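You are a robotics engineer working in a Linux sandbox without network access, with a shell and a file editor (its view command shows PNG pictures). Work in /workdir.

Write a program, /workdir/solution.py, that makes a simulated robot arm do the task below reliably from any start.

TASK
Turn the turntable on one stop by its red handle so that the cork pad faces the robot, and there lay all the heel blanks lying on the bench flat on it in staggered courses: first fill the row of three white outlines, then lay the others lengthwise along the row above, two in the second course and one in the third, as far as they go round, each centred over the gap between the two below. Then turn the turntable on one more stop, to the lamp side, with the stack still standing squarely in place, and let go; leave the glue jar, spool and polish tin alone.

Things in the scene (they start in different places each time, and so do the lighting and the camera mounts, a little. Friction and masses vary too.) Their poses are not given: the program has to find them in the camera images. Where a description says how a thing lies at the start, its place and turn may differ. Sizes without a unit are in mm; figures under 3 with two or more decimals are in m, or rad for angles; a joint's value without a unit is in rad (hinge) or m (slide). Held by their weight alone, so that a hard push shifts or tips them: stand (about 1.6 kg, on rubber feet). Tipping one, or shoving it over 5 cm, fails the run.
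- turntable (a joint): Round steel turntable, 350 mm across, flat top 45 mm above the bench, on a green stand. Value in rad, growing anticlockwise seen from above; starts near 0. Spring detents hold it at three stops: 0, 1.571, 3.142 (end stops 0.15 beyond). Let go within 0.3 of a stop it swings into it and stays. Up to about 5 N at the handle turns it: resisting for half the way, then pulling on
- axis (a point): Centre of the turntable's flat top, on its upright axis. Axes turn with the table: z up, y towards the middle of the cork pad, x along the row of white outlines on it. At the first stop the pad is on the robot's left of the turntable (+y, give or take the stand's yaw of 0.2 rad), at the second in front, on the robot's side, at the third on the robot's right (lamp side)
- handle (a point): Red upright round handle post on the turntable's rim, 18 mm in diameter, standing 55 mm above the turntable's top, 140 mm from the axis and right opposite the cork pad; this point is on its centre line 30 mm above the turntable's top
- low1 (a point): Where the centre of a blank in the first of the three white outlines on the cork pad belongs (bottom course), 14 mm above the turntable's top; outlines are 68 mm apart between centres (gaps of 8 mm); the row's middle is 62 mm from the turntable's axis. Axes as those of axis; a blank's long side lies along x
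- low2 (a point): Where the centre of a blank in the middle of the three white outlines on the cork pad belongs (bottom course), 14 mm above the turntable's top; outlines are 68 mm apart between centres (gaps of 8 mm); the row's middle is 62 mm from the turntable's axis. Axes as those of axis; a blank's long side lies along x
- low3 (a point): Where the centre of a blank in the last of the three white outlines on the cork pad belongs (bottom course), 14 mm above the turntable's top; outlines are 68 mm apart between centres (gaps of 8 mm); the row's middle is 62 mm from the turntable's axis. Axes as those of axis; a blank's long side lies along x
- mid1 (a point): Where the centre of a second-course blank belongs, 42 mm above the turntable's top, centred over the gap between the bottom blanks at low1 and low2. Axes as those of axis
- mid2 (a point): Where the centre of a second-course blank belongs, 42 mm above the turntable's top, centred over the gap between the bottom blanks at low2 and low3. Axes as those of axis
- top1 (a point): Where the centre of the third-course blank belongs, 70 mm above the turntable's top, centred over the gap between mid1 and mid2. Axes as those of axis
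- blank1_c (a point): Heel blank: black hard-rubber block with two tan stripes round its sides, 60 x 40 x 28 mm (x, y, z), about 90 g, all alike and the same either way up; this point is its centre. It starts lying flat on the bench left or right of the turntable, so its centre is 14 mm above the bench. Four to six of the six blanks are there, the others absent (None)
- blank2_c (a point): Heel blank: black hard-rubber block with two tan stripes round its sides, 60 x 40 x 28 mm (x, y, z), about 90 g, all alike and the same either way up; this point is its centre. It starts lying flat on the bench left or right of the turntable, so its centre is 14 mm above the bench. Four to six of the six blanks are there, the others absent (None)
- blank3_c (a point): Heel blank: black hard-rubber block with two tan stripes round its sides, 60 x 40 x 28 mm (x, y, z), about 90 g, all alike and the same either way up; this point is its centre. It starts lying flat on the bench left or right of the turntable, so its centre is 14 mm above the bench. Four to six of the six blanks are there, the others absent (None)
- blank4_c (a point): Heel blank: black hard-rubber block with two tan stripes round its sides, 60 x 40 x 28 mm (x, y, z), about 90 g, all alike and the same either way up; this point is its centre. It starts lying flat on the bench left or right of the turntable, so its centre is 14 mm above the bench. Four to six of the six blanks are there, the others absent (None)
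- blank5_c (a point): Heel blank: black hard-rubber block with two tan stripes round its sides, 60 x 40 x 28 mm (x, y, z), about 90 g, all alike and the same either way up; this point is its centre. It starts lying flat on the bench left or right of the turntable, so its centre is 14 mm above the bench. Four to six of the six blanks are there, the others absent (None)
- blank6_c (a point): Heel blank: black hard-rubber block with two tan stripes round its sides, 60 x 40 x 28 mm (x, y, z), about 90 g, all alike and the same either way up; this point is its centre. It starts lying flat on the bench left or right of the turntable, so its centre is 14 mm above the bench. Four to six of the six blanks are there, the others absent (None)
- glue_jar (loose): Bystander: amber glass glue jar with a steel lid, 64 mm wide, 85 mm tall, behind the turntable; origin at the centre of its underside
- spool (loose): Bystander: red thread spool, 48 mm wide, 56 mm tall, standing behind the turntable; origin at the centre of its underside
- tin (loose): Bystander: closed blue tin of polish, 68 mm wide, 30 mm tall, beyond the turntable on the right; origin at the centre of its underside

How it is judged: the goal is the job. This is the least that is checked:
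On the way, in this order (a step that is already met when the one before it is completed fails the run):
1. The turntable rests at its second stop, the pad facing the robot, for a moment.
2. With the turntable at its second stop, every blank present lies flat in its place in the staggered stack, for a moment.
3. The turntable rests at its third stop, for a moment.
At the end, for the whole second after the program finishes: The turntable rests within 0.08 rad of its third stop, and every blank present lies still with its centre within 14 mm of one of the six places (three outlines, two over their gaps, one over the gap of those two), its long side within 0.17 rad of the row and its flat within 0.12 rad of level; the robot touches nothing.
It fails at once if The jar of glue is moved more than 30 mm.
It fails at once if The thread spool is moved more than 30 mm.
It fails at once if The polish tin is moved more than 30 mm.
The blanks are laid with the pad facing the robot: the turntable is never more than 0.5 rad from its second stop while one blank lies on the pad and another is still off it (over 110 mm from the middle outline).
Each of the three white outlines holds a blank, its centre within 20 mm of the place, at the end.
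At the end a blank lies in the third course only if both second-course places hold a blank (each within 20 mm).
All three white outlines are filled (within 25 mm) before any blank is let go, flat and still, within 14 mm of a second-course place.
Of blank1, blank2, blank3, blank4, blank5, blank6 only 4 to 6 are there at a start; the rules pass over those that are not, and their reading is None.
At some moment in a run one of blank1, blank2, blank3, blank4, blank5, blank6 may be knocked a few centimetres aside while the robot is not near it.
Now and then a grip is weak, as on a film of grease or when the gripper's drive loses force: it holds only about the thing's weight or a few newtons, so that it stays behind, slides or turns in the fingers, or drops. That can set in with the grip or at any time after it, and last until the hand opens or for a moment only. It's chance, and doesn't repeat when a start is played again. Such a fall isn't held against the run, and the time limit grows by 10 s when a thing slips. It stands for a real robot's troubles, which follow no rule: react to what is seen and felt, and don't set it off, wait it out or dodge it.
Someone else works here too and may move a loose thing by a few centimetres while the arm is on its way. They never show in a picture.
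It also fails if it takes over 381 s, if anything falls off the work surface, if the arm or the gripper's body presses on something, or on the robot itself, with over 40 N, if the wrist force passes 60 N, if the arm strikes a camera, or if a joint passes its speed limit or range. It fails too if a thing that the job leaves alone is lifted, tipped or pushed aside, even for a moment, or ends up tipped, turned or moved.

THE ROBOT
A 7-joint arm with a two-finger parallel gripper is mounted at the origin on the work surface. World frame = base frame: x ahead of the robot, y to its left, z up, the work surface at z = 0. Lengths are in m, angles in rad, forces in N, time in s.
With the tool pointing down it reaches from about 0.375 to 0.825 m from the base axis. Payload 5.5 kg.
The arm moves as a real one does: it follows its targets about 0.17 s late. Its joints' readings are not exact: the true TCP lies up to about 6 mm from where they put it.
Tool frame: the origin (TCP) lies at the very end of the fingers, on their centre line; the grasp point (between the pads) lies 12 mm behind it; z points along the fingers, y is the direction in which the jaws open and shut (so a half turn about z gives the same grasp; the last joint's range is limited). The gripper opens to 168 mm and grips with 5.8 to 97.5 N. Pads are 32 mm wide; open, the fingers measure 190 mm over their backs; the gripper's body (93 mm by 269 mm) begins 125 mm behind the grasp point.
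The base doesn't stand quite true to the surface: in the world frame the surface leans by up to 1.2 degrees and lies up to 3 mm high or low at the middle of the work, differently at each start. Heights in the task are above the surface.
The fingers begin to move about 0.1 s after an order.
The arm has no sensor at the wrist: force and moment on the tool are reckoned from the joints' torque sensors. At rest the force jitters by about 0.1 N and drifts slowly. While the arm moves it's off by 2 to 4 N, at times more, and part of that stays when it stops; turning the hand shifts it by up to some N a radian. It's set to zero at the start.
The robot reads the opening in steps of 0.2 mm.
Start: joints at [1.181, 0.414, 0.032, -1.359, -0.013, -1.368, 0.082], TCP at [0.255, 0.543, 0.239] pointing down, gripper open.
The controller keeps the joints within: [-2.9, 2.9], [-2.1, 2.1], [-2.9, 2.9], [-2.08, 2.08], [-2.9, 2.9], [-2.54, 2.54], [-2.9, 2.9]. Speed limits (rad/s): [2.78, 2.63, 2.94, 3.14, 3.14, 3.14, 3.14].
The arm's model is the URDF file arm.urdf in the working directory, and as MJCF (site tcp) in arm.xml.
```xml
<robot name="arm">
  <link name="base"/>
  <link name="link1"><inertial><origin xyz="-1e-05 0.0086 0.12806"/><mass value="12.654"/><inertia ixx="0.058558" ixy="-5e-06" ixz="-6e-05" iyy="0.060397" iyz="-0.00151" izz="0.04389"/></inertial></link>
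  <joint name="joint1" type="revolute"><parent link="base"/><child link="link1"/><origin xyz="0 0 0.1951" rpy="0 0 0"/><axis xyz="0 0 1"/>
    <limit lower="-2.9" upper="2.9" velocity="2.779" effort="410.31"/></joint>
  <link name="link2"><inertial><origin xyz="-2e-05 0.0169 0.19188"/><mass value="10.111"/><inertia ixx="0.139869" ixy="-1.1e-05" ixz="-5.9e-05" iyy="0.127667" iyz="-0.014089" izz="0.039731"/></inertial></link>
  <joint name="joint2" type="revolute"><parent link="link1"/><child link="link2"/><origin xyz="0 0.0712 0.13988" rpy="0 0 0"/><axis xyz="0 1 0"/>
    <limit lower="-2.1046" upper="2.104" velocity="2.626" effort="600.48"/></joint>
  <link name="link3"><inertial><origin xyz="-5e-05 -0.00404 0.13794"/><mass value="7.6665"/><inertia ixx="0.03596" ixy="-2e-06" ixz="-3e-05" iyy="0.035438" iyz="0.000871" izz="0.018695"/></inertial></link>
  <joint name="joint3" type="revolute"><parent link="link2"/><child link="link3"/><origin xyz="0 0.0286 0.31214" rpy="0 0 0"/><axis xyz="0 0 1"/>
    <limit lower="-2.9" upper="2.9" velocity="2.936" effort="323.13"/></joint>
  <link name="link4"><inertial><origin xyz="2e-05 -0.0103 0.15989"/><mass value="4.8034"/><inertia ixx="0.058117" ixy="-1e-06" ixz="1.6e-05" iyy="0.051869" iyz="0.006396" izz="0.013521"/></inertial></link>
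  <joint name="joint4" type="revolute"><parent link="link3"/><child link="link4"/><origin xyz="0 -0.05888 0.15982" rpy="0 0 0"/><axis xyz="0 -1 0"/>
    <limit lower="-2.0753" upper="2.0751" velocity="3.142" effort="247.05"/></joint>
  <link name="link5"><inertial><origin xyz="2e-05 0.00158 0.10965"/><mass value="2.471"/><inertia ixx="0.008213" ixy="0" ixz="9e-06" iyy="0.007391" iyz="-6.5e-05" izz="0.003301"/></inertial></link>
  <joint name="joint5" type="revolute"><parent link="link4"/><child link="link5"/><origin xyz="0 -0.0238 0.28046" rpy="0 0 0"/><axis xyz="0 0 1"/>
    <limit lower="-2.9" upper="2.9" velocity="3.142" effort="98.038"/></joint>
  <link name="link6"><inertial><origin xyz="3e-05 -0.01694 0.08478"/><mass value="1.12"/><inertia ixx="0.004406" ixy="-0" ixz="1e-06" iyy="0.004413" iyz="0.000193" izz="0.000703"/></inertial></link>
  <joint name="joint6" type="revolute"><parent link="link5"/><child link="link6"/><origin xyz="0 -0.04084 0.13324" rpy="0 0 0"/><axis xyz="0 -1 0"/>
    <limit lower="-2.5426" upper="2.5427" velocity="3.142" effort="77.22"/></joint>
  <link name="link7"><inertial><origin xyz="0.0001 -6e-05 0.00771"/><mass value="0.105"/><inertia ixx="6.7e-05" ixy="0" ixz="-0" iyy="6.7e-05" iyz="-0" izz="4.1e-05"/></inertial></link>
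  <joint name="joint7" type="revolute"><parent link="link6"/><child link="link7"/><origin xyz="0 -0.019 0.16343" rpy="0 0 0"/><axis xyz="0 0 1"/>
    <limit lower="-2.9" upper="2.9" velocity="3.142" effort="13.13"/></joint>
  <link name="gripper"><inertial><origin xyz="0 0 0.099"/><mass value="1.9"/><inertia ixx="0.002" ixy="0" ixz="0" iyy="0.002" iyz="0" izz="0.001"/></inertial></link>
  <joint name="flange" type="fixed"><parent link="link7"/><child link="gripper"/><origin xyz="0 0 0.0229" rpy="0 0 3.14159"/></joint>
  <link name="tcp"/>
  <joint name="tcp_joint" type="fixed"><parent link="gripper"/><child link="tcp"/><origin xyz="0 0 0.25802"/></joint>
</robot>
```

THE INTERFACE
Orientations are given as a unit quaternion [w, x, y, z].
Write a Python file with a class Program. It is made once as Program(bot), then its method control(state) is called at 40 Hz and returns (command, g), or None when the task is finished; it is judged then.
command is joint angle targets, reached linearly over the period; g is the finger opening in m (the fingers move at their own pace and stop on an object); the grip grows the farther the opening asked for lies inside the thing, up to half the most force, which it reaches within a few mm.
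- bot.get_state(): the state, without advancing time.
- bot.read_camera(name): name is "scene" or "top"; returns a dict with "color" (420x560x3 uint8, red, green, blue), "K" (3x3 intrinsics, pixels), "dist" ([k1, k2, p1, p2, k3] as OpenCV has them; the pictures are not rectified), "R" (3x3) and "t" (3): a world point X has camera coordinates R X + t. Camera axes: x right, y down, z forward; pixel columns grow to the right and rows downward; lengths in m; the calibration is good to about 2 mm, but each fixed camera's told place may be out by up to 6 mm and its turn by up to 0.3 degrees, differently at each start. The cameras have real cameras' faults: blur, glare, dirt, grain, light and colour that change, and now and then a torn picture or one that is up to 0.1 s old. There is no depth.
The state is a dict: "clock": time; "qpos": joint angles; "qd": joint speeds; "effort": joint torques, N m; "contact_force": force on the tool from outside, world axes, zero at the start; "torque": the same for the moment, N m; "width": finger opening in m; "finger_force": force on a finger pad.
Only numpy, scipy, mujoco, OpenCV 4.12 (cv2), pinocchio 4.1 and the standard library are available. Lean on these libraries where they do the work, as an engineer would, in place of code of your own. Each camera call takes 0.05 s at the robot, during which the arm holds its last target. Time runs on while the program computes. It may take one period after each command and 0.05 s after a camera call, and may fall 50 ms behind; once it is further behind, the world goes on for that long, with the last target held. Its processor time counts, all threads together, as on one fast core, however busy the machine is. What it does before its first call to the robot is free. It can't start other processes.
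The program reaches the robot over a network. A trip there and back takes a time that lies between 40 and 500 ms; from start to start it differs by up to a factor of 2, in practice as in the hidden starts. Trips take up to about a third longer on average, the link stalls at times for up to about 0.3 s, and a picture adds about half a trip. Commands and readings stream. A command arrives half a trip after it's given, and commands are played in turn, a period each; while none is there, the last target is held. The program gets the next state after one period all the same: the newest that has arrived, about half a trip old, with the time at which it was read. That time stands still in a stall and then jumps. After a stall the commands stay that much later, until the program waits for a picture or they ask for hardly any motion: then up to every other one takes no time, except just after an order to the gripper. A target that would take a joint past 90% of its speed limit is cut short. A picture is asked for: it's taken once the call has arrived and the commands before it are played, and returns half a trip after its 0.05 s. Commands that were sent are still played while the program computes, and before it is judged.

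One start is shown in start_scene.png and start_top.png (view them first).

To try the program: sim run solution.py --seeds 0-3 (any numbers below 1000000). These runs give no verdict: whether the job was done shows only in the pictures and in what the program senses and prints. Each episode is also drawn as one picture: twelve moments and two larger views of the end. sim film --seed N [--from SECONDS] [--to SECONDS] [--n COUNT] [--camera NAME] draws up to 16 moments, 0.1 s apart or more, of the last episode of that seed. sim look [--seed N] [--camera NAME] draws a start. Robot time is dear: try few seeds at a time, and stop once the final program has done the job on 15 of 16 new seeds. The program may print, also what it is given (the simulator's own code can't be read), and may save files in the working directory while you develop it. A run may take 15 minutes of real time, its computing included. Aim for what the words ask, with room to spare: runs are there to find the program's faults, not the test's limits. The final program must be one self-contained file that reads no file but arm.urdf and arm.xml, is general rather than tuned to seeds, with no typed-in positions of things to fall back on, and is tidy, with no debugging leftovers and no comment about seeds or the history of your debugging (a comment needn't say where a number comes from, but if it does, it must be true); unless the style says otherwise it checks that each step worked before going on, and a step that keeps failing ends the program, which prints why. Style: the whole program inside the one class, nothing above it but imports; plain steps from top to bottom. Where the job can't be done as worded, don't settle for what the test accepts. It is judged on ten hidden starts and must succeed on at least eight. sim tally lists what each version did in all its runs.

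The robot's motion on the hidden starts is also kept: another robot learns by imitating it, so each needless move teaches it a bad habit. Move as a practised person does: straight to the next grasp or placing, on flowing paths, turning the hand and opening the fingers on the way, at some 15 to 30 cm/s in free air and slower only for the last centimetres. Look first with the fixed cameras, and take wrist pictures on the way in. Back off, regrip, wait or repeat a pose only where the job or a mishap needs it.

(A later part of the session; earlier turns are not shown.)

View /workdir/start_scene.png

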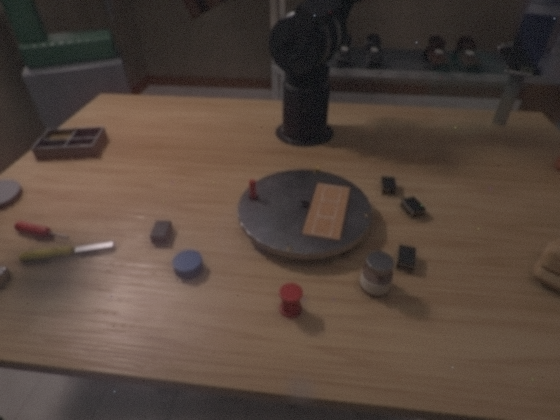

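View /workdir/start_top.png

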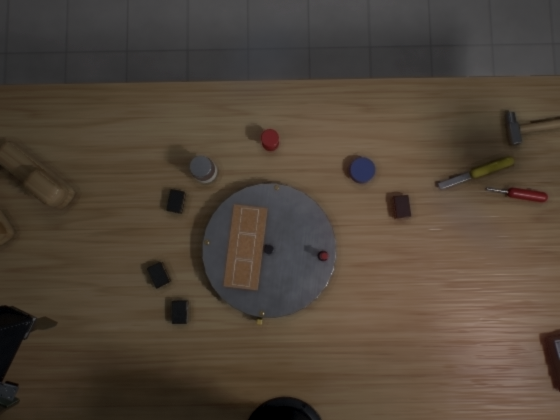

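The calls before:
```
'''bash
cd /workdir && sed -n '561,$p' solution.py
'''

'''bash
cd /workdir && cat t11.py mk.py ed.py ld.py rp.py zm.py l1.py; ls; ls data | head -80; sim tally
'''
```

```text
        position, turn = self.forward(q)
        along = turn[:, 0] @ self.bench_turn
        return np.r_[(position - self.bench_origin) @ self.bench_turn, np.arctan2(along[1], along[0])]

    def posture(self, pose):
        bearing = np.arctan2(pose[1], pose[0])
        return self.inverse(pose, np.array([bearing, 0.5, 0, -1.6, 0, -1.0, bearing - pose[3]]), self.swivel(pose), 6)

    def inverse(self, pose, q, swivel, rounds=3):
        goal = self.bench_turn @ pose[:3] + self.bench_origin
        cos, sin = np.cos(pose[3]), np.sin(pose[3])
        goal_turn = self.bench_turn @ np.array([[cos, sin, 0], [sin, -cos, 0], [0, 0, -1]])
        q, jacobian, free = q.copy(), np.zeros((6, 7)), [0, 1, 3, 4, 5, 6]
        q[2] = swivel
        for _ in range(rounds):
            position, turn = self.forward(q)
            mujoco.mj_comPos(self.model, self.data)
            mujoco.mj_jacSite(self.model, self.data, jacobian[:3], jacobian[3:], 0)
            q[free] += np.linalg.solve(jacobian[:, free], np.r_[goal - position, cv2.Rodrigues(goal_turn @ turn.T)[0].ravel()])
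        return q

    # ------------------------------------------------------------------ keeping track of things

    def survey(self, gripped=None, learn=False, partly_hidden=False):
        """Brings the turntable and the blanks up to date. A change counts once a second picture bears it out.

        With learn, the handle is between the jaws and the hand-eye error is updated from where it is seen.
        """
        for _ in range(6):
            top = self.look("top")
            if self.track_table(top, learn):
                learn = False
                if self.track_stack(top, gripped) and self.track_blanks(top, gripped, partly_hidden):
                    break
        if any(blank.base == 0 and blank.seen and blank.patch is None and blank is not gripped for blank in self.blanks):
            self.remember(self.look("scene"))

    def track_table(self, top, learn):
        """Refits the turntable if enough of its pad shows. True if its axis is where it was."""
        veil = top.veil + self.blank_veil(top, self.blanks, 0.005)
        pad = self.carry(self.table[None], self.sides(self.PAD, self.TABLE_TOP, 0, (0, self.ROW)))
        at_handle = self.distance(self.pose, self.handle()) < 0.03
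        if np.isfinite(self.sample(top, top.veil, pad)).mean() < (0.2 if at_handle else 0.6):
            return True
        pose, _ = self.search(self.table_score(top, veil, self.table), self.table, (0, 0, 0.14), (1, 1, 19), 2)
        score = self.table_score(top, veil, pose)
        pose, _ = self.search(score, pose, (0.004, 0.004, 0.02))
        steady = self.distance(pose, self.table) < 0.003
        if steady:
            pose, _ = self.search(score, self.table + [0.1, 0.1, 1] * (pose - self.table), (0, 0, 0.02), (1, 1, 9))
        self.note('table', (pose - self.table) * [10000, 10000, 1000])
        self.table_moved(pose)
        if steady and learn:
            self.learn(self.lead(np.array(self.handle()), self.pose, self.table[2]))
        return steady

    def table_moved(self, pose):
        """Takes the turntable, and the blanks on it, to be at a new pose."""
        turn = pose[2] - self.table[2]
        for blank in self.blanks:
            if blank.base > 0:
                centre = self.carry(np.r_[pose[:2], turn], [blank.pose - self.table])[0]
                blank.pose = np.r_[centre[:2], blank.pose[2] + turn]
        self.table = pose

    def in_row(self, blank):
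        row = np.array([(*self.place_pose(2)[0], 0.085, 0.014, 0, 0)])
        return blank.base > 0 and self.gaps(blank.pose[None], row)[0, 0] < 0

    def track_stack(self, top, gripped):
        """Shifts the blanks in the row until together they cover just the cork that is seen to be covered.

        Black lies on black there, so single outlines do not show. True if no blank has left its place.
        """
        row = [blank for blank in self.blanks if self.in_row(blank)]
        shown = [blank for blank in row if blank is not gripped and np.isfinite(self.on_face(top, top.veil, blank)).mean() > 0.7]
        evidence = self.cover_evidence(top, shown) if shown else None
        if evidence is None:
            return True
        before, poses = self.stacked().keys(), {blank: blank.pose for blank in shown}
        for _ in range(4):
            gain, pose, blank = max((self.better_cover(top, evidence, blank) for blank in shown), key=lambda fit: fit[0])
            if gain < 100e-6:
                break
            self.note('cover', gain * 1e6, blank.base, (pose - blank.pose) * 1000)
            blank.pose = pose
        gone = [blank for blank in shown if not self.covered(blank) and
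                (self.distance(blank.pose, poses[blank]) > 0.013 or self.shows_gap(top, evidence, blank))]
        steady = not gone and self.stacked().keys() == before
        if steady:
            for blank in shown:
                if blank.moved_by is not None:
                    blank.pose = self.sharpen(top, top.veil, blank.pose, blank.base)
                    self.note('laid', [np.round((blank.pose - self.place_pose(k)[0])[:2] * 1000, 1) for k in range(3) if self.distance(blank.pose, self.place_pose(k)[0]) < .03], self.wrap(blank.pose[2] - self.table[2]))
                    self.learn_from_blank(blank)
                    blank.moved_by = None
        elif self.stack_doubted:
            self.mishap("the stack has been disturbed")
            for blank in shown:
                blank.moved_by = None
            for blank in gone:
                self.forget(blank)
        else:
            for blank in shown:
                blank.pose = poses[blank]
        self.stack_doubted = not steady and not self.stack_doubted
        return steady

    def cover_evidence(self, top, blanks):
        """A map that is 1 where the pad is covered with rubber, -1 where there is no rubber and 0 if unclear."""
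        z, row = self.TABLE_TOP, (0, self.ROW)
        maps = np.dstack([top.rubber, top.grey]) + top.veil[..., None]
        margin = self.carry(self.table[None], self.sides(self.PAD, z, -0.010, row, 20)[:40])
        cork = self.sample(top, maps + self.blank_veil(top, self.blanks, 0.003)[..., None], margin)[0]
        if np.isfinite(cork).mean() < 0.25:
            return None
        cork = np.nanpercentile(cork, 25, axis=0)
        black = np.nanmedian(np.vstack([self.on_face(top, maps, blank) for blank in blanks]), 0)
        share = (maps - cork) / np.maximum(black - cork, [0.7, 0.25])
        evidence = np.minimum((share[..., 0] - 0.66) / 0.17, (share[..., 1] - 0.45) / 0.2).clip(-1, 1)
        pad = self.veil(top, [self.carry(self.table, self.sides(np.array(self.PAD) - 0.008, z, 0, row, 2, 1))])
        return np.float32(np.nan_to_num(np.where(np.isnan(pad), evidence, evidence.clip(None, 0))))

    def better_cover(self, top, evidence, blank):
        """The area that a blank would explain better at a nearby pose, that pose, and the blank."""
        others = self.blank_veil(top, [other for other in self.blanks if other is not blank], 0.001)
        image = np.where(np.isnan(others), evidence.clip(None, 0), evidence)

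        def score(poses):
            area = self.sample(top, image, self.carry(poses, self.face(blank.base))).mean(1) * self.BLANK[0] * self.BLANK[1]
            return area - np.linalg.norm((poses - blank.pose) * [0.010, 0.010, 0.0002], axis=1)

        pose, best = self.search(score, blank.pose, (0.015, 0.015, 0.3), (7, 7, 5), 3)
        return best - score(blank.pose[None])[0], pose, blank

    def shows_gap(self, top, evidence, blank):
        """Whether bare cork, or the slit between two blanks, shows where a blank's face should be."""
        strips = self.on_face(top, np.dstack([top.warm, top.grey]) + top.veil[..., None], blank).reshape(15, 10, 2)
        profile = strips[1:-1, 2:-2].mean(1)
        steps = np.array([profile[2:-2] - profile[:-4], profile[2:-2] - profile[4:]])
        slit = np.nan_to_num(np.maximum(steps.min(0), -steps.max(0))).max()
        bare = (self.on_face(top, evidence, blank).reshape(15, 10)[1:-1, 1:-1] < -0.5).mean()
        self.note('gap', blank.base, float(slit), float(bare))
        return bare > 0.15 or (blank.base > self.TABLE_TOP and slit > 0.25)

    def face(self, base):
        return self.grid(np.linspace(-0.028, 0.028, 15), np.linspace(-0.018, 0.018, 10), base + self.BLANK[2]).reshape(-1, 3)

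    def on_face(self, view, image, blank):
        return self.sample(view, image, self.carry(blank.pose[None], self.face(blank.base)))[0]

    def track_blanks(self, top, gripped=None, partly_hidden=False):
        """Refits the blanks outside the row, drops those that have gone and seeks any missing. True if all is as it was."""
        steady = True
        for blank in [blank for blank in self.blanks if blank is not gripped and not self.in_row(blank)]:
            pose = self.refit(top, blank)
            fits = self.outline_holds(top, blank) and (pose is None or self.distance(pose, blank.pose) < 0.003)
            if fits and pose is not None:
                blank.pose, blank.seen = pose, True
            elif not fits:
                self.note('gone' if blank.doubted else 'doubt', blank.pose, blank.base, pose)
                if blank.doubted:
                    self.forget(blank)
            blank.doubted, steady = not fits, steady and fits
        while len(self.blanks) < self.count:
            found = self.find_blank(top, partly_hidden)
            if found is None:
                break
            self.note('found', found.pose, found.base)
            self.blanks.append(found)
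            steady = False
        return steady

    def blank_veil(self, view, blanks, margin):
        return self.veil(view, [self.hull(self.blank_solid(blank), margin, blank.base) for blank in blanks])

    def backdrop_veil(self, view, base):
        """Hides the parts of the turntable that could hide a blank at that height, or pass for one."""
        solids = [self.disc()] if base == 0 else [self.hub(), self.handle()]
        return view.veil + self.veil(view, [self.hull(solid, 0.002, self.TABLE_TOP) for solid in solids])

    def refit(self, top, blank):
        """The blank's pose from its edges, or None if too little of them shows."""
        others = [other for other in self.blanks if other.base != blank.base]
        veil = self.backdrop_veil(top, blank.base) + self.blank_veil(top, others, 0.004)
        if (np.isfinite(self.blank_edges(top, veil, blank.pose[None], blank.base)[0]).sum(1) >= 5).sum() < 3:
            return None
        return self.sharpen(top, veil, blank.pose, blank.base)

    def outline_holds(self, top, blank):
        """Whether every stretch of a blank's outline that shows has rubber inside it and none outside."""
        veil = self.backdrop_veil(top, blank.base)
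        around = veil + self.blank_veil(top, [other for other in self.blanks if other is not blank], 0.004)
        inside, outside = (self.carry(blank.pose[None], self.sides(self.BLANK, blank.base + self.BLANK[2], grow)) for grow in (-0.007, 0.008))
        steps = [self.sample(top, image + veil, inside) - self.sample(top, image + around, outside) for image in (top.rubber, -top.warm)]
        broken = (np.reshape(steps, (2, 4, 4, -1)).mean(3).max(0) < 0.06).any(1)
        return broken.sum() < 2  # on one side a shadow may be as dark as rubber

    def remember(self, scene):
        """Keeps how each blank on the bench looks to the scene camera, which still sees it under the hand."""
        for blank in self.blanks:
            if blank.base == 0 and blank.seen and blank.patch is None:
                patch = self.scene_patch(scene, blank, 16)[16:-16, 16:-16]
                if np.isfinite(patch).mean() > 0.4:
                    blank.patch = patch

    def scene_patch(self, scene, blank, border):
        step = 0.003
        x, y = (blank.pose[i] + step * np.arange(-half - border, half + border + 1) for i, half in enumerate((19, 13)))
        veil = scene.veil + self.blank_veil(scene, [other for other in self.blanks if other is not blank], 0.003)
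        patch = self.sample(scene, scene.warm + veil, self.grid(x, y, blank.base + self.BLANK[2] / 2))
        return self.blur(patch, 1) - self.blur(patch, 7)

    def sightings(self, blanks, target):
        """Each blank's shift since it was last seen: zero if it has not moved, None if that is unclear."""
        scene, border, shifts = self.look("scene"), 16, []
        for blank in blanks:
            patch = self.scene_patch(scene, blank, border)
            shown = 0 if blank.patch is None else (np.nansum(blank.patch ** 2 + 0 * patch[border:-border, border:-border])
                                                   / np.nansum(blank.patch ** 2))
            if shown < (0.35 if blank is target else 0.55):
                shifts.append(None if blank is target else np.zeros(3))
                continue
            match = self.correlate(patch, blank.patch)
            i, j = np.array(np.unravel_index(match[1:-1, 1:-1].argmax(), (2 * border - 1,) * 2)) + 1
            shift = 0.003 * np.array([i - border + self.peak(match[i - 1:i + 2, j]), j - border + self.peak(match[i, j - 1:j + 2]), 0])
            self.note('sight', blank is target, shift * 1000, float(match[i, j]), float(match[border, border]))
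            if np.linalg.norm(shift) < 0.005 and match[i, j] > 0.55:
                shifts.append(np.zeros(3))
            else:
                shifts.append(shift if match[i, j] > 0.88 else None)
        return shifts

    # ------------------------------------------------------------------ finding things in the pictures

    def level_bench(self, top, scene, table):
        """Fits the bench's plane, and the scene camera's error, to how the two cameras see the wood grain."""
        step, rows, columns, reach = 0.002, 50, 40, 18
        grid = self.grid(np.arange(0.15, 0.93, step), np.arange(-0.56, 0.56, 2 * step), 0.0)
        grain = []
        for view in (top, scene):
            flat = self.sample(view, view.bright, grid)
            fine, coarse = (cv2.GaussianBlur(flat, (0, 0), 2, sigmaY=sigma) for sigma in (1.2, 5))
            grain.append(np.clip(fine - coarse, -0.025, 0.025))
        spots, shifts = [], []
        for i in range(reach, len(grid) - rows - reach, rows // 2):
            for j in range(0, grid.shape[1] - columns + 1, columns):
                match = cv2.matchTemplate(grain[1][i - reach:i + rows + reach, j:j + columns],
                                          grain[0][i:i + rows, j:j + columns], cv2.TM_CCOEFF_NORMED).ravel()
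                best = match[1:-1].argmax() + 1
                if match[best] > max(0.5, match[best - 1], match[best + 1]):
                    spots.append(grid[i + rows // 2, j + columns // 2])
                    shifts.append(step * (best - reach + self.peak(match[best - 1:best + 2])))
        if len(spots) < 12:
            return False
        seen, _ = self.search(self.table_score(scene), table + [np.median(shifts), 0, 0], (0.016, 0.02, 0), (7, 9, 1))
< truncated lines 257-263 >
...np.r_[terms[:2], 0])[0], np.r_[table[:2], 0]
            return turn, middle + [0, 0, terms[2]] - turn @ middle

        def land(eye, rays, turn, origin):
            eye, rays = (eye - origin) @ turn, rays @ turn
            return eye + rays * ((from_top[:, 2] - eye[2]) / rays[:, 2])[:, None]

        def misfit(terms):
            fix = cv2.Rodrigues(terms[3:6])[0]
            turn, shift = fix @ scene.R, fix @ scene.t + terms[6:]
            gap = land(-shift @ turn, scene_rays @ turn, *plane(terms)) - land(top.eye, top_rays, *plane(terms))
            gap = np.r_[gap[:, 0], gap[-1, 1]] / 0.001
            return np.r_[gap / (1 + gap ** 2) ** 0.25, terms / np.repeat([0.012, 0.002, 0.003, 0.004], [2, 1, 3, 3])]

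        fit = least_squares(misfit, np.zeros(9), x_scale=0.003, ftol=1e-4)
        if (abs(fit.fun[:len(spots)]) < 1.2).mean() < 0.6:
            return False
        self.bench_turn, self.bench_origin = plane(fit.x)
        self.scene_fix = fit.x[3:]
        return True

    def find_table(self, top):
        step = 0.005
        grid = self.grid(np.arange(0.15, 0.95, step), np.arange(-0.4, 0.4, step), self.TABLE_TOP)
        beyond = np.hypot(*np.mgrid[-40:41, -40:41]) * step - self.TABLE_RADIUS
        rim = cv2.filter2D(self.sample(top, top.grey, grid), -1, -np.sign(beyond) * (abs(beyond) < 0.02))
        score = self.table_score(top)
        pose, _ = self.search(score, np.r_[grid.reshape(-1, 3)[rim.argmax(), :2], 0], (0.003, 0.003, np.pi), (3, 3, 127), 1)
        return self.search(score, pose, (0.006, 0.006, 0.05), rounds=5)[0]

    def table_score(self, view, veil=None, about=None):
        """Rates poses by the rim, the pad's edge, its outlines and the brass studs, as far as they show at about."""
        z, row = self.TABLE_TOP, (0, self.ROW)
        rim = [self.ring(self.TABLE_RADIUS + grow, z) for grow in (-0.003, 0.003)]
        pad = [self.sides(self.PAD, z, grow, row, 12) for grow in (0.003, -0.003)]
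        line, *beside = (self.sides(self.OUTLINES, z, grow, row, 12) for grow in (0, -0.004, 0.004))
        studs = np.repeat(self.ring(self.STUD_ARM, z + 0.002, count=4)[:3], 8, 0)
        flanks = studs + np.cross(studs, [0, 0, 1]) * np.resize([0.06, -0.06], (24, 1))
        cues = [(view.grey, *rim), (view.grey, *pad), (view.grey, flanks, studs), (view.bright, np.vstack([line, line]), np.vstack(beside))]
        shown = [np.ones(len(on)) if veil is None else np.isfinite(self.contrast(view, veil, about[None], on, off)[0]) * 1.0
                 for _, on, off in cues]
        return lambda poses: sum(self.contrast(view, image, poses, on, off) @ weights for (image, on, off), weights in zip(cues, shown))

    def find_bystanders(self, top):
        """The tin is the bluest round thing off the turntable, the spool the reddest, the jar's lid the greyest."""
        for image, radius, height in ((top.grey, 0.034, 0.030), (top.red, 0.024, 0.056), (top.grey + 0.6 * top.bright, 0.032, 0.085)):
            known = [self.hull(solid, 0.008) for solid in [self.disc()] + self.bystanders]
            grid = self.grid(np.arange(self.table[0], 0.91, 0.004), np.arange(-0.42, 0.42, 0.004), height)
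            flat = self.sample(top, image + top.veil + self.veil(top, known), grid)
            flat = np.nan_to_num(flat - np.nanmedian(flat))
            beyond = np.hypot(*np.mgrid[-12:13, -12:13]) * 0.004 - radius
            inner, outer = beyond < 0, (beyond > 0) & (beyond < 0.01)
            response = cv2.filter2D(flat, -1, inner / inner.sum() - 0.5 * outer / outer.sum())
            self.bystanders.append(self.round_solid(grid.reshape(-1, 3)[response.argmax()], radius + 0.002, height))

    def find_blank(self, top, partly_hidden):
        """The most convincing blank that is not yet known, or None."""
        known = self.blank_veil(top, self.blanks, 0.002) + self.veil(top, [self.hull(solid, 0.003) for solid in self.bystanders])
        veils = [known + self.backdrop_veil(top, base) for base in (0, self.TABLE_TOP)]
        images = [top.rubber + veil for veil in veils]
        grid = self.grid(np.arange(0.2, 0.88, 0.005), np.arange(-0.55, 0.55, 0.005), 0.04)
        flat = self.sample(top, images[1], grid)
        blobs = np.nan_to_num(self.blur(flat, 2) - self.blur(flat, 7))
        peaks = (blobs == cv2.dilate(blobs, np.ones((7, 7)))) & (blobs > 0.1)
        reach = 0.024 if partly_hidden else 0.012
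        for centre in grid[peaks][np.argsort(-blobs[peaks])[:12]]:
            pose = np.r_[centre[:2], 0]
            base = self.base_under(pose)
            score = self.blank_score(top, images[int(base > 0)], base)
            pose, _ = self.search(score, pose, (reach, reach, np.pi / 2), (round(reach / 0.002) + 1,) * 2 + (13,), 3)
            base = self.base_under(pose)
            veil = veils[int(base > 0)]
            pose = self.sharpen(top, veil, pose, base)
            if self.looks_like_blank(top, veil, pose, base, partly_hidden):
                return self.Blank(pose, base)
        return None

    def looks_like_blank(self, top, veil, pose, base, partly_hidden):
        """Whether a face is evenly rubber-like and stands out on all sides, more than a shadow would."""
        height, least = base + self.BLANK[2], 2 if partly_hidden else 3
        maps = np.dstack([top.rubber, top.grey, -top.warm]) + veil[..., None]
        face = self.grid(np.linspace(-0.024, 0.024, 7), np.linspace(-0.014, 0.014, 5), height).reshape(-1, 3)
        inside = self.sample(top, maps, self.carry(pose[None], face))[0]
        outside = self.sample(top, maps, self.carry(pose[None], self.sides(self.BLANK, height, 0.007))).reshape(4, -1, 3)
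        seen = np.isfinite(outside[..., 0]).sum(1) > least
        if seen.sum() < least or np.isfinite(inside).mean() < (0.3 if partly_hidden else 0.8):
            return False
        steps = np.nanmean(inside, 0) - np.nanmean(outside[seen], 1)
        rubber, grey, dark = np.median(steps, 0)
        patchiness = np.nanmean(inside[:, 0]) - np.nanpercentile(inside[:, 0], 15)
        self.note('cand', pose, base, steps[:, 0], grey, dark, patchiness)
        return (steps[:, 0].min() > (0.13 if seen.all() else 0.25) and (rubber > 0.3 or grey > 0.07)
                and dark > 0.03 and patchiness < 0.5 * max(rubber, dark))

    def sharpen(self, top, veil, pose, base):
        """Fits a blank's top edges to the brightness steps, relying less on those where its side face shows."""
        outward = self.carry(pose * [0, 0, 1], [[0, 1, 0], [0, -1, 0], [1, 0, 0], [-1, 0, 0]])[:, :2]
        side_face = (outward @ (top.eye - pose)[:2]).clip(0) * self.BLANK[2] / top.eye[2]
        weights, image = 1 / (1 + (side_face / 0.006) ** 2), veil - top.light
        return self.search(lambda poses: np.nan_to_num(self.blank_edges(top, image, poses, base)).mean(2).clip(0) @ weights,
                           pose, (0.005, 0.005, 0.1))[0]

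    def blank_edges(self, view, image, poses, base):
        inside, outside = (self.sides(self.BLANK, base + self.BLANK[2], grow) for grow in (-0.003, 0.003))
        return self.contrast(view, image, poses, inside, outside).reshape(len(poses), 4, -1)

    def blank_score(self, view, image, base):
        def score(poses):
            edges = np.nan_to_num(self.blank_edges(view, image, poses, base), nan=0.05)
            return np.sqrt(edges.mean(2).clip(0) + 0.02).sum(1)
        return score

    # ------------------------------------------------------------------ picture tools

    def look(self, name):
        return self.view(name, self.bot.read_camera(name))

    def view(self, name, shot):
        """A picture's camera in the bench frame, its log-colour maps, and the veil the arm draws over it."""
        turn, shift = np.array(shot["R"]), np.array(shot["t"])
        if name == "scene":
            fix = cv2.Rodrigues(self.scene_fix[:3])[0]
            turn, shift = fix @ turn, fix @ shift + self.scene_fix[3:]
        view = SimpleNamespace(K=np.array(shot["K"]), dist=np.array(shot["dist"]), shape=shot["color"].shape[:2],
                               R=turn @ self.bench_turn, t=turn @ self.bench_origin + shift)
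        view.eye = -view.t @ view.R
        colour = cv2.GaussianBlur(shot["color"].astype(np.float32), (0, 0), 0.6 if name == "top" else 0.9)
        red, green, blue = cv2.split(np.log(colour + 0.15 * colour[::8, ::8].mean()))
        view.bright, view.warm, view.grey, view.red = (red + green + blue) / 3, (red + green) / 2, blue - red, red - green
        view.light = colour[..., 0] + colour[..., 1]
        view.rubber = 1.5 * view.grey - red  # dark and, unlike a shadow, not wood-coloured
        view.veil = self.veil(view, self.arm_hulls(self.q))
        self.views[name] = view
        return view

    def arm_hulls(self, q):
        """Clouds of points whose convex hulls take in the links, the gripper's body and the fingers."""
        tip, turn = self.forward(q)
        ball = np.array([p for p in itertools.product((-1, 0, 1), repeat=3) if any(p)], float)
        ball /= np.linalg.norm(ball, axis=1, keepdims=True)
        link, axis = self.data.xpos, self.data.xaxis
        capsules = [(link[1] * [1, 1, 0], link[1], 0.125), (link[2], link[3], 0.13),
                    (link[4] - 0.12 * axis[3], link[4] + 0.02 * axis[3], 0.115), (link[4], link[5], 0.068),
                    (link[6] - 0.07 * axis[5], link[6] + 0.012 * axis[5], 0.066), (link[5], link[6] - 0.06 * axis[5], 0.062),
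                    (link[6], link[7] + 0.03 * axis[6], 0.055)]
        clouds = [np.vstack([a + radius * ball, b + radius * ball]) for a, b, radius in capsules]
        jaw = self.opening / 2
        boxes = [((-0.055, 0.055), (-0.143, 0.143), (-0.26, -0.12)), ((-0.09, 0.09), (-0.03, 0.03), (-0.25, -0.15))]
        boxes += [((-0.021, 0.021), (side * (jaw - 0.004), side * (jaw + 0.022)), (-0.13, 0.005)) for side in (-1, 1)]
        clouds += [tip + np.array(list(itertools.product(*box))) @ turn.T for box in boxes]
        return [(cloud - self.bench_origin) @ self.bench_turn for cloud in clouds]

    def hull(self, solid, margin, base=0.0):
        x, y, yaw, length, width, radius, top = solid
        corners = np.array(list(itertools.product((-length, length), (-width, width), (base, top))))
        return self.carry((x, y, yaw), (corners[:, None] + self.ring(radius + margin, 0, count=32)).reshape(-1, 3))

    def veil(self, view, clouds):
        """A picture of zeros with NaN over each cloud's hull; added to a map, it hides those parts."""
        veil = np.zeros(view.shape, np.float32)
        for cloud in clouds:
            cv2.fillConvexPoly(veil, np.int32(8 * cv2.convexHull(self.project(view, cloud))), np.nan, shift=3)
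        return veil

    @staticmethod
    def project(view, points):
        local = points.astype(np.float32) @ view.R.T.astype(np.float32) + view.t.astype(np.float32)
        x, y = local[..., 0] / local[..., 2], local[..., 1] / local[..., 2]
        square = x * x + y * y
        bend = 1 + float(view.dist[0]) * square + float(view.dist[1]) * square * square
        return np.float32(np.stack([x * bend * view.K[0, 0] + view.K[0, 2], y * bend * view.K[1, 1] + view.K[1, 2]], -1))

    def sample(self, view, image, points):
        return cv2.remap(image, self.project(view, points), None, cv2.INTER_LINEAR, borderMode=cv2.BORDER_REPLICATE)

    def contrast(self, view, image, poses, on, off):
        return self.sample(view, image, self.carry(poses, on)) - self.sample(view, image, self.carry(poses, off))

    @staticmethod
    def blur(image, sigma):
        """A Gaussian blur that leaves out, and keeps, the veiled pixels."""
        seen = np.isfinite(image)
        total, weight = (cv2.GaussianBlur(np.float32(part), (0, 0), sigma) for part in (np.nan_to_num(image), seen))
        return np.where(seen, total / np.maximum(weight, 1e-6), np.nan)

    @staticmethod
    def correlate(image, patch):
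        """Normalised correlation of a patch at each shift in an image, over the pixels that both show."""
        def slide(a, b):
            return cv2.matchTemplate(np.float32(np.nan_to_num(a)), np.float32(np.nan_to_num(b)), cv2.TM_CCORR)
        image_energy, patch_energy = slide(image ** 2, np.isfinite(patch)), slide(np.isfinite(image), patch ** 2)
        match = slide(image, patch) / np.sqrt(np.maximum(image_energy * patch_energy, 1e-9))
        return np.where(patch_energy > 0.3 * np.nansum(patch ** 2), match, 0)

    @staticmethod
    def peak(three):
        """Where the parabola through three samples peaks, from the middle one."""
        return np.clip(0.5 * (three[2] - three[0]) / max(2 * three[1] - three[0] - three[2], 1e-9), -1, 1)

    @staticmethod
    def search(score, pose, span, counts=(5, 5, 5), rounds=4):
        """The best pose on ever finer grids about a first guess, and its score."""
        span, counts = np.array(span, float), np.array(counts)
        for _ in range(rounds):
            poses = pose + span * np.stack(np.meshgrid(*(np.linspace(-1, 1, n) for n in counts)), -1).reshape(-1, 3)
            scores = score(poses)
            pose, span, counts = poses[scores.argmax()], 1.6 * span / np.maximum(counts - 1, 1), np.minimum(counts, 5)
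        return pose, scores.max()

    # ------------------------------------------------------------------ plane geometry

    @staticmethod
    def wrap(angle, period=np.pi):
        return (angle + period / 2) % period - period / 2

    @staticmethod
    def distance(a, b):
        return np.hypot(a[0] - b[0], a[1] - b[1])

    @staticmethod
    def carry(poses, points):
        """Points given in a thing's own axes, for the thing at each of poses."""
        poses, points = np.asarray(poses, float), np.asarray(points, float)
        x, y, yaw = (poses[..., i, None] for i in range(3))
        cos, sin = np.cos(yaw), np.sin(yaw)
        return np.stack([x + cos * points[:, 0] - sin * points[:, 1], y + sin * points[:, 0] + cos * points[:, 1], points[:, 2] + 0 * x], -1)

    @staticmethod
    def grid(x, y, z):
        x, y = np.meshgrid(x, y, indexing="ij")
        return np.stack([x, y, np.full_like(x, z)], -1)

    @staticmethod
    def ring(radius, z, centre=(0, 0), count=48):
        angles = np.arange(count) * 2 * np.pi / count
        return np.c_[centre[0] + radius * np.cos(angles), centre[1] + radius * np.sin(angles), np.full(count, z)]

    @staticmethod
    def sides(size, z, grow=0.0, centre=(0, 0), count=8, reach=0.8):
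        """Points along a rectangle's two long and then two short sides, each side set out by grow."""
        a, b = size[0] / 2, size[1] / 2
        run, one = np.linspace(-reach, reach, count), np.ones(count)
        flat = np.vstack([np.c_[run * a, one * (b + grow)], np.c_[run * a, -one * (b + grow)],
                          np.c_[one * (a + grow), run * b], np.c_[-one * (a + grow), run * b]])
        return np.c_[flat + centre, np.full(len(flat), z)]
```

```text
from ld import *; from solution import *; import time
np.set_printoptions(precision=2,suppress=True,linewidth=200)
P=Program(None); ims=[]
def face_score(v,maps,top,black):
    ins=P.sides(P.BLANK,top,-.003,count=6); o1=P.sides(P.BLANK,top,.002,count=6); o2=P.sides(P.BLANK,top,.0045,count=6)
    f=P.grid(np.linspace(-.026,.026,7),np.linspace(-.016,.016,4),top).reshape(-1,3); pts=np.vstack([ins,o1,o2,f])
    def sc(poses,full=False):
        s=P.sample(v,maps,P.carry(poses,pts)); e=s[:,:72].reshape(len(poses),3,4,6,2)
        d=np.abs(e[:,1:]-e[:,:1]); d=np.sort(d.sum(-1).max(1),-1)[...,1:4].mean(-1)
        ed=np.tanh(d/.25); F=s[:,72:]
        un=np.abs(F-F.mean(1,keepdims=True)).mean((1,2))/.05; light=(F[...,0]-black-.15).clip(0).mean(1)/.1
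        return np.c_[ed,un,light] if full else np.nan_to_num(ed.sum(1)-un-light,nan=-9)
    return sc
for key,ts in (('k3',(44.8,54.6,36.3)),('k1',(46.2,)),('o0.5884',(42.4,)),('o0.5883',(48.7,)),('0.5920',(45.5,55.3)),('0.5762',(42.3,))):
  sh,_=load(key)
  for t in ts:
    i=min((i for i in range(len(sh)) if sh[i]['name']=='top'),key=lambda i:abs(sh[i]['t']-t)); s=sh[i]
    P.bench_turn,P.bench_origin,P.scene_fix=sh[-1]['cal']; P.q=s['q']; P.opening=.04; v=P.view('top',s['shot']); P.table=s['table']
    c=P.place_pose(2)[0]; maps=np.dstack([v.warm,v.grey])+v.veil[...,None]
    black=np.nanmedian(P.sample(v,maps[...,0].copy(),P.carry(c[None],P.face(.045)*[3,.8,1]))); sc=face_score(v,maps,.095,black); t0=time.time()
    xy=P.grid(np.arange(-.12,.12,.003),np.arange(-.12,.12,.003),0).reshape(-1,3)+c
    R=[]
    for a in np.arange(24)*np.pi/24:
        p=xy+[0,0,a]; r=sc(p); k=np.argsort(-r)[:40]; R+=list(np.c_[p[k],r[k]])
    R=np.array(R); R=R[np.argsort(-R[:,3])]; out=[]
    for r in R:
        if not any(P.distance(r,o)<.012 and abs(P.wrap(r[2]-o[2]))<.4 for o in out): out.append(r)
        if len(out)==7: break
    out=sorted([np.r_[P.search(sc,o[:3],(.003,.003,.1))] for o in out],key=lambda o:-o[3])
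    g=P.grid(np.linspace(c[0]+.15,c[0]-.15,500),np.linspace(c[1]+.15,c[1]-.15,500),.095); col=s['shot']['color'][...,::-1].astype('f'); im=P.sample(v,col*160/col.mean(),g).clip(0,255).astype('uint8')
    print(key,t,time.time()-t0)
    for n,o in enumerate(out[:6]):
        print('  ',n,o[3].round(2),sc(o[None,:3],True)[0])
        q=P.carry(o[:3],[[.03,.02,0],[.03,-.02,0],[-.03,-.02,0],[-.03,.02,0]]); uv=np.int32(np.c_[c[1]+.15-q[:,1],c[0]+.15-q[:,0]]/.3*500)
        cv2.polylines(im,[uv],True,(0,255,0) if o[3]>2.3 else (0,0,255)); cv2.putText(im,'%d:%.1f'%(n,o[3]),tuple(map(int,uv.mean(0)-[22,0])),0,.45,(0,255,255))
    ims.append(im)
cv2.imwrite('a.png',np.vstack([np.hstack(ims[i:i+3]) for i in range(0,9,3)]))
import sys
src=open(sys.argv[1]).read()
open('dev.py','w').write(src+'''

import pickle, time, os
_P=Program
class _Bot:
    def __init__(s,bot,p): s.b=bot; s.p=p
    def get_state(s): return s.b.get_state()
    def read_camera(s,n):
        r=s.b.read_camera(n); s.p.shots.append(dict(name=n,shot=r,t=s.b.get_state()['clock'],q=s.p.q.copy(),opening=s.p.opening,pose=np.copy(getattr(s.p,'pose',0)),cal=(s.p.bench_turn,s.p.bench_origin,s.p.scene_fix),table=np.copy(getattr(s.p,'table',0)))); s.p.put('shot',s.p.shots[-1]); return r
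class Program(_P):
    def __init__(s,bot):
        s.shots=[]; s.log=[]; s.notes=[]
        super().__init__(_Bot(bot,s))
    def note(s,*a):
        print('%.1f'%s.state['clock'],*[np.round(x,4) if isinstance(x,(np.ndarray,float,np.floating)) else x for x in a])
    def put(s,kind,x):
        if not hasattr(s,'f'):
            key='%.4f'%abs(s.shots[0]['shot']['t'][1]); s.f=open('/workdir/data/r%s.pkl'%key,'wb'); print('file',key)
        pickle.dump((kind,x),s.f); s.f.flush()
    def control(s,st):
        r=super().control(st)
        if r is not None: s.put('log',(st,r[0].copy(),r[1],s.pose.copy()))
        return r
''')
def edit(*pairs, f='solution.py'):
    s=open(f).read()
    for a,b in pairs:
        assert s.count(a)==1,(s.count(a),a)
        s=s.replace(a,b)
    open(f,'w').write(s)
def between(a,b,new,f='solution.py'):
    s=open(f).read(); i=s.index(a); j=s.index(b,i); open(f,'w').write(s[:i]+new+s[j:])
import pickle,numpy as np
def load(k):
    f=open(f'/workdir/data/r{k}.pkl','rb'); o={'shot':[],'log':[]}
    try:
        while 1:
            a,x=pickle.load(f); o[a].append(x)
    except (EOFError,pickle.UnpicklingError): pass
    return o['shot'],o['log']
from ld import *
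class Bot:
    def __init__(s,sh): s.sh=sh; s.i=0
    def read_camera(s,n):
        x=s.sh[s.i]; assert x['name']==n,(s.i,n); s.i+=1; return x['shot']
def replay(cls,key):
    sh,lg=load(key); P=cls(Bot(sh))
    for st,*_ in lg+lg[-1:]:
        if P.control(st) is None: break
    return P
from ld import *; from solution import *; import sys
sh,lg=load(sys.argv[1]); ims=[]; P=Program(None); cx,cy,z,h=map(float,sys.argv[3].split(','))
print([(i,s['name'][0],round(s['t'],1)) for i,s in enumerate(sh)])
for i in map(int,sys.argv[2].split(',')):
    s=sh[i]; P.bench_turn,P.bench_origin,P.scene_fix=sh[-1]['cal']; P.q=s['q']; P.opening=s['opening']; v=P.view(s['name'],s['shot'])
    g=P.grid(np.linspace(cx+h,cx-h,400),np.linspace(cy+h,cy-h,400),z)
    c=s['shot']['color'][...,::-1].astype('f'); im=P.sample(v,(c*140/c.mean()),g).clip(0,255).astype('uint8')
    cv2.drawContours(im,cv2.findContours(np.isnan(P.sample(v,v.veil,g)).astype('uint8'),cv2.RETR_LIST,cv2.CHAIN_APPROX_NONE)[0],-1,(0,255,0))
    r=P.sample(v,v.rubber,g); r=cv2.applyColorMap(((r-np.percentile(r,5))*200).clip(0,255).astype('uint8'),cv2.COLORMAP_TURBO)
    cv2.putText(im,str(i),(5,20),0,.7,(0,255,255),2); ims.append(np.vstack([im,r]))
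cv2.imwrite(sys.argv[4] if len(sys.argv)>4 else 'a.png',np.hstack(ims))
from ld import *; from solution import *; import sys
np.set_printoptions(precision=4,suppress=True,linewidth=200)
sh,lg=load(sys.argv[1]); P=Program(None); P.bench_turn,P.bench_origin,P.scene_fix=sh[-1]['cal']
a,b,k=map(float,sys.argv[2:5])
for i,(st,q,g,pose) in enumerate(lg):
    t=st['clock']
    if i%int(k)==0 and a<t<b: print('%.2f'%t,pose,P.tool_pose(st['qpos']),'q3 %.2f'%q[2],st['contact_force'].round(1),'g %.4f w %.4f ff %.1f'%(g,st['width'],st['finger_force']))
M.pkl
a.png
arm.urdf
arm.xml
b.png
base.py
data
dev.py
ed.py
grab.py
l1.py
ld.py
mk.py
o.txt
old
ov.py
p1.py
p2.py
p3.py
p4.py
pics
r1.py
row.py
rp.py
scene0.png
scene1.png
sh.py
solution.py
start_scene.png
start_top.png
t1.py
t10.py
t11.py
t2.py
t3.py
t4.py
t5.py
t6.py
t7.py
t8.py
t9.py
top0.png
top1.png
v1.py
v2.py
vw.py
vw2.py
zm.py
r0.5659.pkl
r0.5762.pkl
r0.5815.pkl
r0.5830.pkl
r0.5883.pkl
r0.5884.pkl
r0.5920.pkl
rk1.pkl
rk3.pkl
ro0.5883.pkl
ro0.5884.pkl
s1799217992.734.pkl
s1799217992.887.pkl
s1799217993.275.pkl
s1799217993.936.pkl
s1799218003.800.pkl
s1799218003.922.pkl
s1799218005.859.pkl
s1799218006.524.pkl
s1799219655.089.pkl
s1799219657.492.pkl
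s1799219658.699.pkl
s1799219659.173.pkl
s1799219667.831.pkl
s1799219672.010.pkl
s1799219672.533.pkl
s1799219673.946.pkl
s1799219681.819.pkl
s1799219686.402.pkl
s1799219687.283.pkl
s1799219689.446.pkl
s1799219697.457.pkl
s1799219702.066.pkl
s1799219702.226.pkl
s1799219702.254.pkl
version 1, grab.py: 8 runs, on seeds 0-7; peak wrist force 0 N, highest fall 0 mm, largest shift of a thing to be left alone 0 mm
version 2, dev.py: 1 runs, on seeds 2; peak wrist force 61 N, highest fall 0 mm, largest shift of a thing to be left alone 0 mm
version 3, dev.py: 1 runs, on seeds 8; peak wrist force 63 N, highest fall 0 mm, largest shift of a thing to be left alone 0 mm
version 4, dev.py: 2 runs, on seeds 2,8; peak wrist force 64 N, highest fall 0 mm, largest shift of a thing to be left alone 0 mm
version 5, grab.py: 16 runs, on seeds 8-23; peak wrist force 0 N, highest fall 0 mm, largest shift of a thing to be left alone 0 mm
version 6, dev.py: 4 runs, on seeds 0-3; peak wrist force 31 N, highest fall 10 mm, largest shift of a thing to be left alone 0 mm
version 7, dev.py: 4 runs, on seeds 1,3-5; peak wrist force 28 N, highest fall 0 mm, largest shift of a thing to be left alone 0 mm
The program as it stands hasn't run.
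```

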